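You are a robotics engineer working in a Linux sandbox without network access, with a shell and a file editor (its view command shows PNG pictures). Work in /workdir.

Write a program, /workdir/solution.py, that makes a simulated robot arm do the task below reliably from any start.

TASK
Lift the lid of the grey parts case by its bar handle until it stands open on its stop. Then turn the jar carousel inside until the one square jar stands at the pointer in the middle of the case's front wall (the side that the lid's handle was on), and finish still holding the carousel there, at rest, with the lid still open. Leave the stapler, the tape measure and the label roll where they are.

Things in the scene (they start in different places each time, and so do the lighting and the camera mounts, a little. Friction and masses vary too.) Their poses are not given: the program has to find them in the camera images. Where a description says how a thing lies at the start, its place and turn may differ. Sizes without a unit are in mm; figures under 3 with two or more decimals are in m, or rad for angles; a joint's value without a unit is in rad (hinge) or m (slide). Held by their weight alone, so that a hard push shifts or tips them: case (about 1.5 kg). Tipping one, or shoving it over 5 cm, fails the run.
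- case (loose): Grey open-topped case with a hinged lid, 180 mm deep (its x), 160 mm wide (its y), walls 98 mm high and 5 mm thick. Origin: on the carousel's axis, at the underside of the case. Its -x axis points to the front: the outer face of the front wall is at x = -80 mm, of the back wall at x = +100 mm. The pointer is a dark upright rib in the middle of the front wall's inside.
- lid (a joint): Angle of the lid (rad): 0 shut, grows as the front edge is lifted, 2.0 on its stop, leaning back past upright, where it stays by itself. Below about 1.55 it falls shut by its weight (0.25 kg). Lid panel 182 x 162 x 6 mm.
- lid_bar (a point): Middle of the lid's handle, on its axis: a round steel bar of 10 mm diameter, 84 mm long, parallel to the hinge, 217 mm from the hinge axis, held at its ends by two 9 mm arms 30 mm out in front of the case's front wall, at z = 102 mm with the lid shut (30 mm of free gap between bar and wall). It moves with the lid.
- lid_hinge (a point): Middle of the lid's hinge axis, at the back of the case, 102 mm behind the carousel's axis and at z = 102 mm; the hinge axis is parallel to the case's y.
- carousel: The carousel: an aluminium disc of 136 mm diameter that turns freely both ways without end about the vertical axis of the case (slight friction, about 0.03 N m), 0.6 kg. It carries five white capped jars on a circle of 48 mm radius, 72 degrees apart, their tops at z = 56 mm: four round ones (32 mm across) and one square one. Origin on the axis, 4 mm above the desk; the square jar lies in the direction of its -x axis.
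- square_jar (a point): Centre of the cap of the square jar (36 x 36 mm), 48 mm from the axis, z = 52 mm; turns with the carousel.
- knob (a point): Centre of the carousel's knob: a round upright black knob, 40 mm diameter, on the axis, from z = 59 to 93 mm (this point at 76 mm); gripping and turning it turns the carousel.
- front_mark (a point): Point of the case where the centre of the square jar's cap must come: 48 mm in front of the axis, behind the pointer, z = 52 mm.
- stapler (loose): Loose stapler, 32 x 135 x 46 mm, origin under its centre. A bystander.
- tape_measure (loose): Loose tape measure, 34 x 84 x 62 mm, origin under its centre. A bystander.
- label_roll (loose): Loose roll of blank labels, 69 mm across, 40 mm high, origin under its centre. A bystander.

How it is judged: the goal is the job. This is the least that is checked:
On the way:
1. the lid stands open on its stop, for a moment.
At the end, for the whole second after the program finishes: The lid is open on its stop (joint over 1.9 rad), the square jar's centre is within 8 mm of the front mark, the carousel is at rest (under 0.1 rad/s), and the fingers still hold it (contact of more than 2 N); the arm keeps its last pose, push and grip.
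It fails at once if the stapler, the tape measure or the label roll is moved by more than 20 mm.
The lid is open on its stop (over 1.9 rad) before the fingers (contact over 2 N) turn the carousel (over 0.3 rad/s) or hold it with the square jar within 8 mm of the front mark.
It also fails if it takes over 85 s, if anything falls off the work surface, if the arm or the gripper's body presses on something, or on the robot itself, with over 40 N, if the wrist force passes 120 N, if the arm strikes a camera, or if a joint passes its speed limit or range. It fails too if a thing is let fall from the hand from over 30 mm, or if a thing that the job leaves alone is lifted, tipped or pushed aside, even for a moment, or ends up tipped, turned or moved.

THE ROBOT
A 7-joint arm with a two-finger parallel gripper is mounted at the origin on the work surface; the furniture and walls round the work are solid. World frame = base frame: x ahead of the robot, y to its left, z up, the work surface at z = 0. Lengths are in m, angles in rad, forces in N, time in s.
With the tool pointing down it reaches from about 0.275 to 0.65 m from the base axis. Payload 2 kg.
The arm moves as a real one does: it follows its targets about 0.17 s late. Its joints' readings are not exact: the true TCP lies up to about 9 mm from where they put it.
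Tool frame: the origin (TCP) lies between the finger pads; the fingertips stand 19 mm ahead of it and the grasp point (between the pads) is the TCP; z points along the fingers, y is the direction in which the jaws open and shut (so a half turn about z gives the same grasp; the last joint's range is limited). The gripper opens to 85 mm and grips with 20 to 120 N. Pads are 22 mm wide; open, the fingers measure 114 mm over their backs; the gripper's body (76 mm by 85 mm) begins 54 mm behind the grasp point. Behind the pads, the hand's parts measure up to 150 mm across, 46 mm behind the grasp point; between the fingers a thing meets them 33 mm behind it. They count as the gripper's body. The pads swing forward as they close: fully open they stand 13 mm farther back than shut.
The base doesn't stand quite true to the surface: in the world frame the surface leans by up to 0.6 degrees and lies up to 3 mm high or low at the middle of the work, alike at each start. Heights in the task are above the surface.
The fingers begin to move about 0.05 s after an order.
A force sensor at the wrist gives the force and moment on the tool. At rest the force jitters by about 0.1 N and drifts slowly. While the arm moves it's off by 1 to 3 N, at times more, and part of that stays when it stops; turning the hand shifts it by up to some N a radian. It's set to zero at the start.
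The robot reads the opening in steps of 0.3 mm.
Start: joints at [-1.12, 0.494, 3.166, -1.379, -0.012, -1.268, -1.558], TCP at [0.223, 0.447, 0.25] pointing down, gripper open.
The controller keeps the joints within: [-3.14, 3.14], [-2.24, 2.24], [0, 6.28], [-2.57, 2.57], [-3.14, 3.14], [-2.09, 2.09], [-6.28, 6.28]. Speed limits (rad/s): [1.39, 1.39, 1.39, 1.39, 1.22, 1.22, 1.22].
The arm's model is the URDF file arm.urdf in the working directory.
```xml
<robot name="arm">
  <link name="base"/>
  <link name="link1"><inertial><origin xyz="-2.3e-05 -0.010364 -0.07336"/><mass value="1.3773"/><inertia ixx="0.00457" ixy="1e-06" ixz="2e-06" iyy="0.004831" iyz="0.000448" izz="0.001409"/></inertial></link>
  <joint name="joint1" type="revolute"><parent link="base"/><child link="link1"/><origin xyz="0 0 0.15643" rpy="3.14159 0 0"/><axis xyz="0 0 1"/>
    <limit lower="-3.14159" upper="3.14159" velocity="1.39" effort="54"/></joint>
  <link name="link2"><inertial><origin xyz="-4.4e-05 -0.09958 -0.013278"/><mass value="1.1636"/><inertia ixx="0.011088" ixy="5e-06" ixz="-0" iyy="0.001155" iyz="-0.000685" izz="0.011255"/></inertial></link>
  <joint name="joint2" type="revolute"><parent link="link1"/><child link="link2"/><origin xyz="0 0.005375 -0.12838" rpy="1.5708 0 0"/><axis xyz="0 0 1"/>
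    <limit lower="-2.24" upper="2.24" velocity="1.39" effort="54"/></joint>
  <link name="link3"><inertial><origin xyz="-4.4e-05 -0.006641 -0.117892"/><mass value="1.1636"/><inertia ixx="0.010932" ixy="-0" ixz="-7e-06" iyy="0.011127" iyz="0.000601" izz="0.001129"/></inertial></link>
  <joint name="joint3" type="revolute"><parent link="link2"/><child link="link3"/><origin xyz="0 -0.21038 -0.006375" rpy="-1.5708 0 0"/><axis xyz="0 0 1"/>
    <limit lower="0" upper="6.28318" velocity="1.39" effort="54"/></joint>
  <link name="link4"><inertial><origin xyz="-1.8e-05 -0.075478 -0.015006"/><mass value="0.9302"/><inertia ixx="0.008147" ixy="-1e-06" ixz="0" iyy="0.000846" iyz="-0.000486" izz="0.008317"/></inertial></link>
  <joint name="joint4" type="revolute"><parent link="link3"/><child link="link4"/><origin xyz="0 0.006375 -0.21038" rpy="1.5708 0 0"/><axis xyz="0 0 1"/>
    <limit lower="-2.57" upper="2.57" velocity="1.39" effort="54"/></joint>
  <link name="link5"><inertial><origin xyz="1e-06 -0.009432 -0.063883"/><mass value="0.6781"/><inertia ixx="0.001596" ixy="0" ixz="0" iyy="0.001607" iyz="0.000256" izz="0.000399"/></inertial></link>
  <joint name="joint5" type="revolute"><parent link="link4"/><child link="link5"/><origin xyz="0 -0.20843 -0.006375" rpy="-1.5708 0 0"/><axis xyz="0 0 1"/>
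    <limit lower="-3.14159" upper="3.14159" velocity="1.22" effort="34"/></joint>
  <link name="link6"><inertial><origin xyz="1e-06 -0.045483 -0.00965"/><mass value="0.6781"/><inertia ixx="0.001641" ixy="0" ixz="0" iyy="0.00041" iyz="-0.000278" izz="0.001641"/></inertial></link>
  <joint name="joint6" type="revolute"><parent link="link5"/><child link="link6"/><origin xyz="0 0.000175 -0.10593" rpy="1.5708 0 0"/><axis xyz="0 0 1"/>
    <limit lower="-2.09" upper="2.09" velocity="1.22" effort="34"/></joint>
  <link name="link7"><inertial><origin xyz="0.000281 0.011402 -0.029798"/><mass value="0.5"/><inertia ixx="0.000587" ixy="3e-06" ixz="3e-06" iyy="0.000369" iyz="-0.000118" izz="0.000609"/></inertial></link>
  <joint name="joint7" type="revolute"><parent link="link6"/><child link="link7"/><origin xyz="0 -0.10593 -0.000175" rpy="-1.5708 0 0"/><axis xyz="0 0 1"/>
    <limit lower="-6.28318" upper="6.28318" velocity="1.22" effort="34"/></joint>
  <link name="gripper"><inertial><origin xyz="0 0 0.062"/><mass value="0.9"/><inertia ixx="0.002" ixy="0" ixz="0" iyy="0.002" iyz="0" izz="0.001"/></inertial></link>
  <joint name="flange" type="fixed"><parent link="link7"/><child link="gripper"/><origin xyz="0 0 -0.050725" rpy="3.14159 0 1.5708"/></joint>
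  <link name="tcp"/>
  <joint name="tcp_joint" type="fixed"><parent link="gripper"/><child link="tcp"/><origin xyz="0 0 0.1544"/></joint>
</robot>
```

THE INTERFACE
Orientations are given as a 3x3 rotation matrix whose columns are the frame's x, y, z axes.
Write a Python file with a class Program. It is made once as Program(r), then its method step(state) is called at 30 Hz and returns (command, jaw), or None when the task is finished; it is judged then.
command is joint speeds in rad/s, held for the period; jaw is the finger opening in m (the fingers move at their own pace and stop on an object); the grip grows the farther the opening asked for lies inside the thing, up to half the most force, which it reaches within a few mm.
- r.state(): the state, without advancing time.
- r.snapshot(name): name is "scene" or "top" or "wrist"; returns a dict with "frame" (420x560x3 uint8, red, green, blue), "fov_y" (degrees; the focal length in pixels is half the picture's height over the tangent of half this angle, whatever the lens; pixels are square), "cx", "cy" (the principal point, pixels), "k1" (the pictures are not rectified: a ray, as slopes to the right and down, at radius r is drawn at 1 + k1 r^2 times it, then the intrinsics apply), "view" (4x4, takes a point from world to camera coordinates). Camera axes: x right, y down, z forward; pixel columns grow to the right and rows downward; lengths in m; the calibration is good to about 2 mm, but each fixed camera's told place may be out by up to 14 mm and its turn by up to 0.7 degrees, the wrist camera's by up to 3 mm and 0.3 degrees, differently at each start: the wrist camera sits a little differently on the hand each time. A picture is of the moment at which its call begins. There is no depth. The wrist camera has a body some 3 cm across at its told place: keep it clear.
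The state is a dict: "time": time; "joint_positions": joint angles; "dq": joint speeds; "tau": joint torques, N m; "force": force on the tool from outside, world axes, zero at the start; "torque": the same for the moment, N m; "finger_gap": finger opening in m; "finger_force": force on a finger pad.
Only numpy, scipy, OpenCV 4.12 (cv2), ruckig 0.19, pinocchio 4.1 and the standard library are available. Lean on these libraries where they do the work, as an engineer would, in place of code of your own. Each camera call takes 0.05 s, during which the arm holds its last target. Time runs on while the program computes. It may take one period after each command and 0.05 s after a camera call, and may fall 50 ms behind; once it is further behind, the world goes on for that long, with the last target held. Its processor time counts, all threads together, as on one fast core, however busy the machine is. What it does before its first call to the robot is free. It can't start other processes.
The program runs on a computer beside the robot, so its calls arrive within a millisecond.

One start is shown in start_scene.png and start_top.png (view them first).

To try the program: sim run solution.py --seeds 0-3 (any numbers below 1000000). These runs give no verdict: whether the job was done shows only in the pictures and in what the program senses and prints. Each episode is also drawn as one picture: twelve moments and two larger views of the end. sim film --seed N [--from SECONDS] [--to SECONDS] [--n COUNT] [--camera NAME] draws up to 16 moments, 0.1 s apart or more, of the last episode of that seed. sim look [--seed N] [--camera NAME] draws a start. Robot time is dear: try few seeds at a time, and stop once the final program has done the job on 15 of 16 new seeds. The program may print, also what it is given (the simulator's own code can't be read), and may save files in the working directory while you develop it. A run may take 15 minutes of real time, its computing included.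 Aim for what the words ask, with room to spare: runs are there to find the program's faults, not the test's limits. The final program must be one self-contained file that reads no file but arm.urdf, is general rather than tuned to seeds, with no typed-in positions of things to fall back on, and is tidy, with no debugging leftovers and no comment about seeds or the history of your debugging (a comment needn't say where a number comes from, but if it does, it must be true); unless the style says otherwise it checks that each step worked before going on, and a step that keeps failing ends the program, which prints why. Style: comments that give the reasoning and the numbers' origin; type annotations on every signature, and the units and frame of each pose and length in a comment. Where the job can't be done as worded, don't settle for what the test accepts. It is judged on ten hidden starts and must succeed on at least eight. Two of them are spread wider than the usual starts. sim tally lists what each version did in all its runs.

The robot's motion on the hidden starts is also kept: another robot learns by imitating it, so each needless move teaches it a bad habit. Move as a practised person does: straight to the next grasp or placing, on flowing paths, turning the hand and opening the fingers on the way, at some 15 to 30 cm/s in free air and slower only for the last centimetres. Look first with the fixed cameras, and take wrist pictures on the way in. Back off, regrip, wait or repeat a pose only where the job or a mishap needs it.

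View /workdir/start_scene.png

View /workdir/start_top.png

```bash
cd /workdir; ls -la; sim --help; sim run --help; sim look --help; sim film --help; nproc; python -V
```

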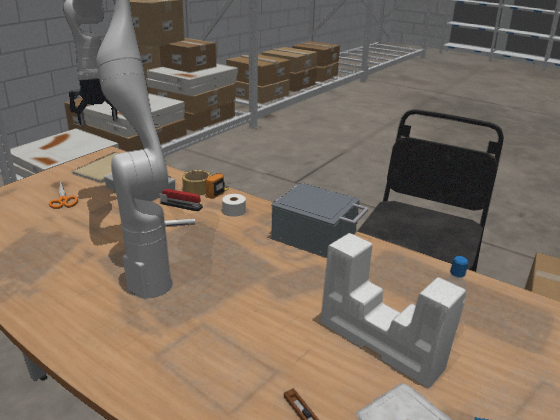

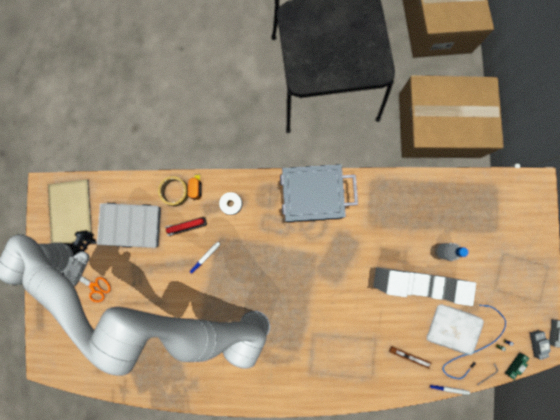

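```text
total 740
drwxr-xr-x  3 agent agent   4096 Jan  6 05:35 .
drwxr-xr-x 23 root  root    4096 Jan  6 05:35 ..
-rw-r--r--  1 agent agent   3555 Jan  1  1970 arm.urdf
drwxr-xr-x  2 agent agent   4096 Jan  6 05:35 pics
-rw-r--r--  1 agent agent 367780 Jan  1  1970 start_scene.png
-rw-r--r--  1 agent agent 372241 Jan  1  1970 start_top.png
usage: sim [-h] {run,look,film,tally} ...

positional arguments:
  {run,look,film,tally}

options:
  -h, --help            show this help message and exit
usage: sim run [-h] [--seeds SEEDS] [--film] program

positional arguments:
  program

options:
  -h, --help     show this help message and exit
  --seeds SEEDS
  --film
usage: sim look [-h] [--seed SEED] [--camera CAMERA]

options:
  -h, --help       show this help message and exit
  --seed SEED
  --camera CAMERA
usage: sim film [-h] [--seed SEED] [--from START] [--to STOP] [--n N]
                [--camera CAMERA]

options:
  -h, --help       show this help message and exit
  --seed SEED
  --from START
  --to STOP
  --n N
  --camera CAMERA
4
Python 3.13.15
```

```bash
cd /workdir; for s in 0 1 2 3 4 5 6 7; do sim look --seed $s --camera top; done; sim look --seed 1; ls pics; sim tally
```

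```text
picture: /workdir/pics/look_1.png
picture: /workdir/pics/look_2.png
picture: /workdir/pics/look_3.png
picture: /workdir/pics/look_4.png
picture: /workdir/pics/look_5.png
picture: /workdir/pics/look_6.png
picture: /workdir/pics/look_7.png
picture: /workdir/pics/look_8.png
picture: /workdir/pics/look_9.png
look_1.png
look_2.png
look_3.png
look_4.png
look_5.png
look_6.png
look_7.png
look_8.png
look_9.png
no runs yet
```

```bash
cd /workdir; mkdir -p dev; python -c "
import cv2,numpy as np
I=[cv2.imread(f'pics/look_{i}.png') for i in range(1,10)]
print([i.shape for i in I])
I=[cv2.resize(i,(560,420)) for i in I]
cv2.imwrite('dev/m.png',np.vstack([np.hstack(I[i:i+3]) for i in (0,3,6)]))"
```

View /workdir/dev/m.png

```text
[(420, 560, 3), (420, 560, 3), (420, 560, 3), (420, 560, 3), (420, 560, 3), (420, 560, 3), (420, 560, 3), (420, 560, 3), (420, 560, 3)]
```

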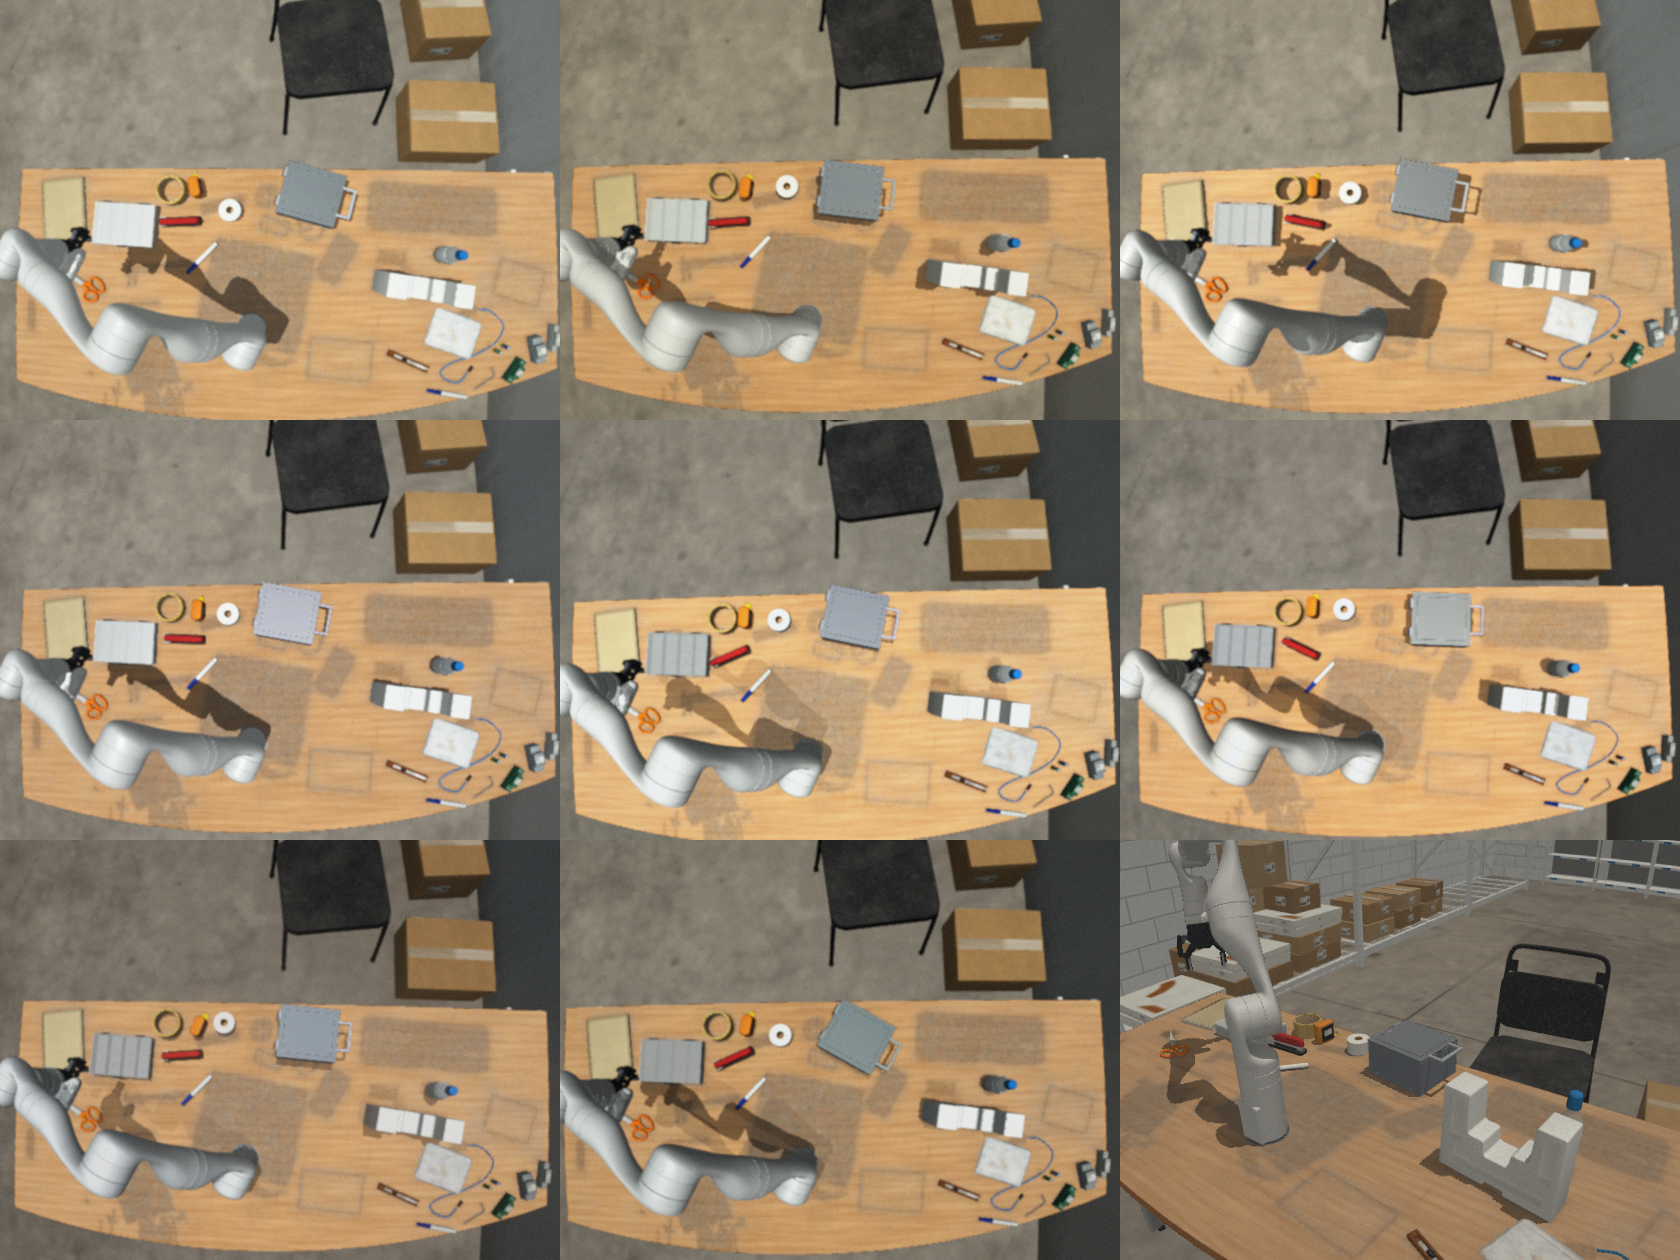

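```bash
cd /workdir; cat > dev/probe.py <<'E'
import pickle, numpy as np, time
class Program:
    def __init__(s,r):
        d={n:r.snapshot(n) for n in ("top","scene","wrist")}
        d['state']=r.state()
        np.set_printoptions(precision=4,suppress=True)
        for n in ("top","scene","wrist"):
            print(n,{k:v for k,v in d[n].items() if k not in('frame','view')}); print(np.linalg.inv(d[n]['view']))
        print(d['state'])
        pickle.dump(d,open('dev/probe_%d.pkl'%(int(d['top']['frame'].sum())%100000),'wb'))
    def step(s,st): return None
E
sim run dev/probe.py --seeds 7; ls dev pics
python -c "
import pickle,glob,cv2,numpy as np
d=pickle.load(open(glob.glob('dev/probe_*.pkl')[0],'rb'))
t=cv2.resize(d['top']['frame'][140:260,230:390],(800,600),interpolation=cv2.INTER_CUBIC)
s=cv2.resize(d['scene']['frame'][160:280,230:390],(800,600),interpolation=cv2.INTER_CUBIC)
w=cv2.resize(d['wrist']['frame'],(800,600))
cv2.imwrite('dev/m.png',np.vstack([np.hstack([t,s]),np.hstack([w,w*0])])[:,:,::-1])"
```

View /workdir/dev/m.png

```text
seed 7: ran (1.45 s)
  peaks (forces smoothed over 0.04 s; joint_speed as a share of its limit): {'wrist_N': 0.02, 'joint_speed': 0.0}
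  printed:
    top {'fov_y': 51.45667276077662, 'cx': 285.1994205887844, 'cy': 207.42644550426144, 'k1': -0.13636763557805257}
    [[-0.0125 -0.9961  0.0872  0.2432]
     [-0.9995  0.0099 -0.03   -0.1027]
     [ 0.029  -0.0875 -0.9957  1.3855]
     [ 0.      0.      0.      1.    ]]
    scene {'fov_y': 46.906334044550015, 'cx': 277.2036782067505, 'cy': 204.53970306902605, 'k1': -0.11579460833301383}
    [[ 0.5148 -0.3904  0.7633 -0.6165]
     [-0.8572 -0.2225  0.4644 -0.7386]
     [-0.0114 -0.8934 -0.4492  0.6841]
     [ 0.      0.      0.      1.    ]]
    wrist {'fov_y': 66.97288521910117, 'cx': 281.35890476250705, 'cy': 206.66825372155344, 'k1': -0.047397267948568536}
    [[-0.8946  0.4367  0.0952  0.194 ]
     [ 0.4469  0.874   0.1908  0.3991]
     [ 0.0001  0.2132 -0.977   0.3856]
     [ 0.      0.      0.      1.    ]]
    {'time': 0.15, 'joint_positions': array([-1.1203,  0.4945,  3.1659, -1.379 , -0.0121, -1.2683, -1.5581]), 'dq': array([-0.0014, -0.0004, -0.0005,  0.001 , -0.0011,  0.0013, -0.0001]), 'tau': array([ -0.1191, -18.1909,  -0.1395,   8.5476,  -0.0115,   0.0842,
             0.0043]), 'force': array([-0.0505, -0.0642, -0.1576]), 'torque': array([-0.0051,  0.0037,  0.0107]), 'finger_force': 0.0, 'finger_gap': 0.085466}
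1 run
dev:
m.png
probe.py
probe_64987.pkl

pics:
look_1.png
look_2.png
look_3.png
look_4.png
look_5.png
look_6.png
look_7.png
look_8.png
look_9.png
```

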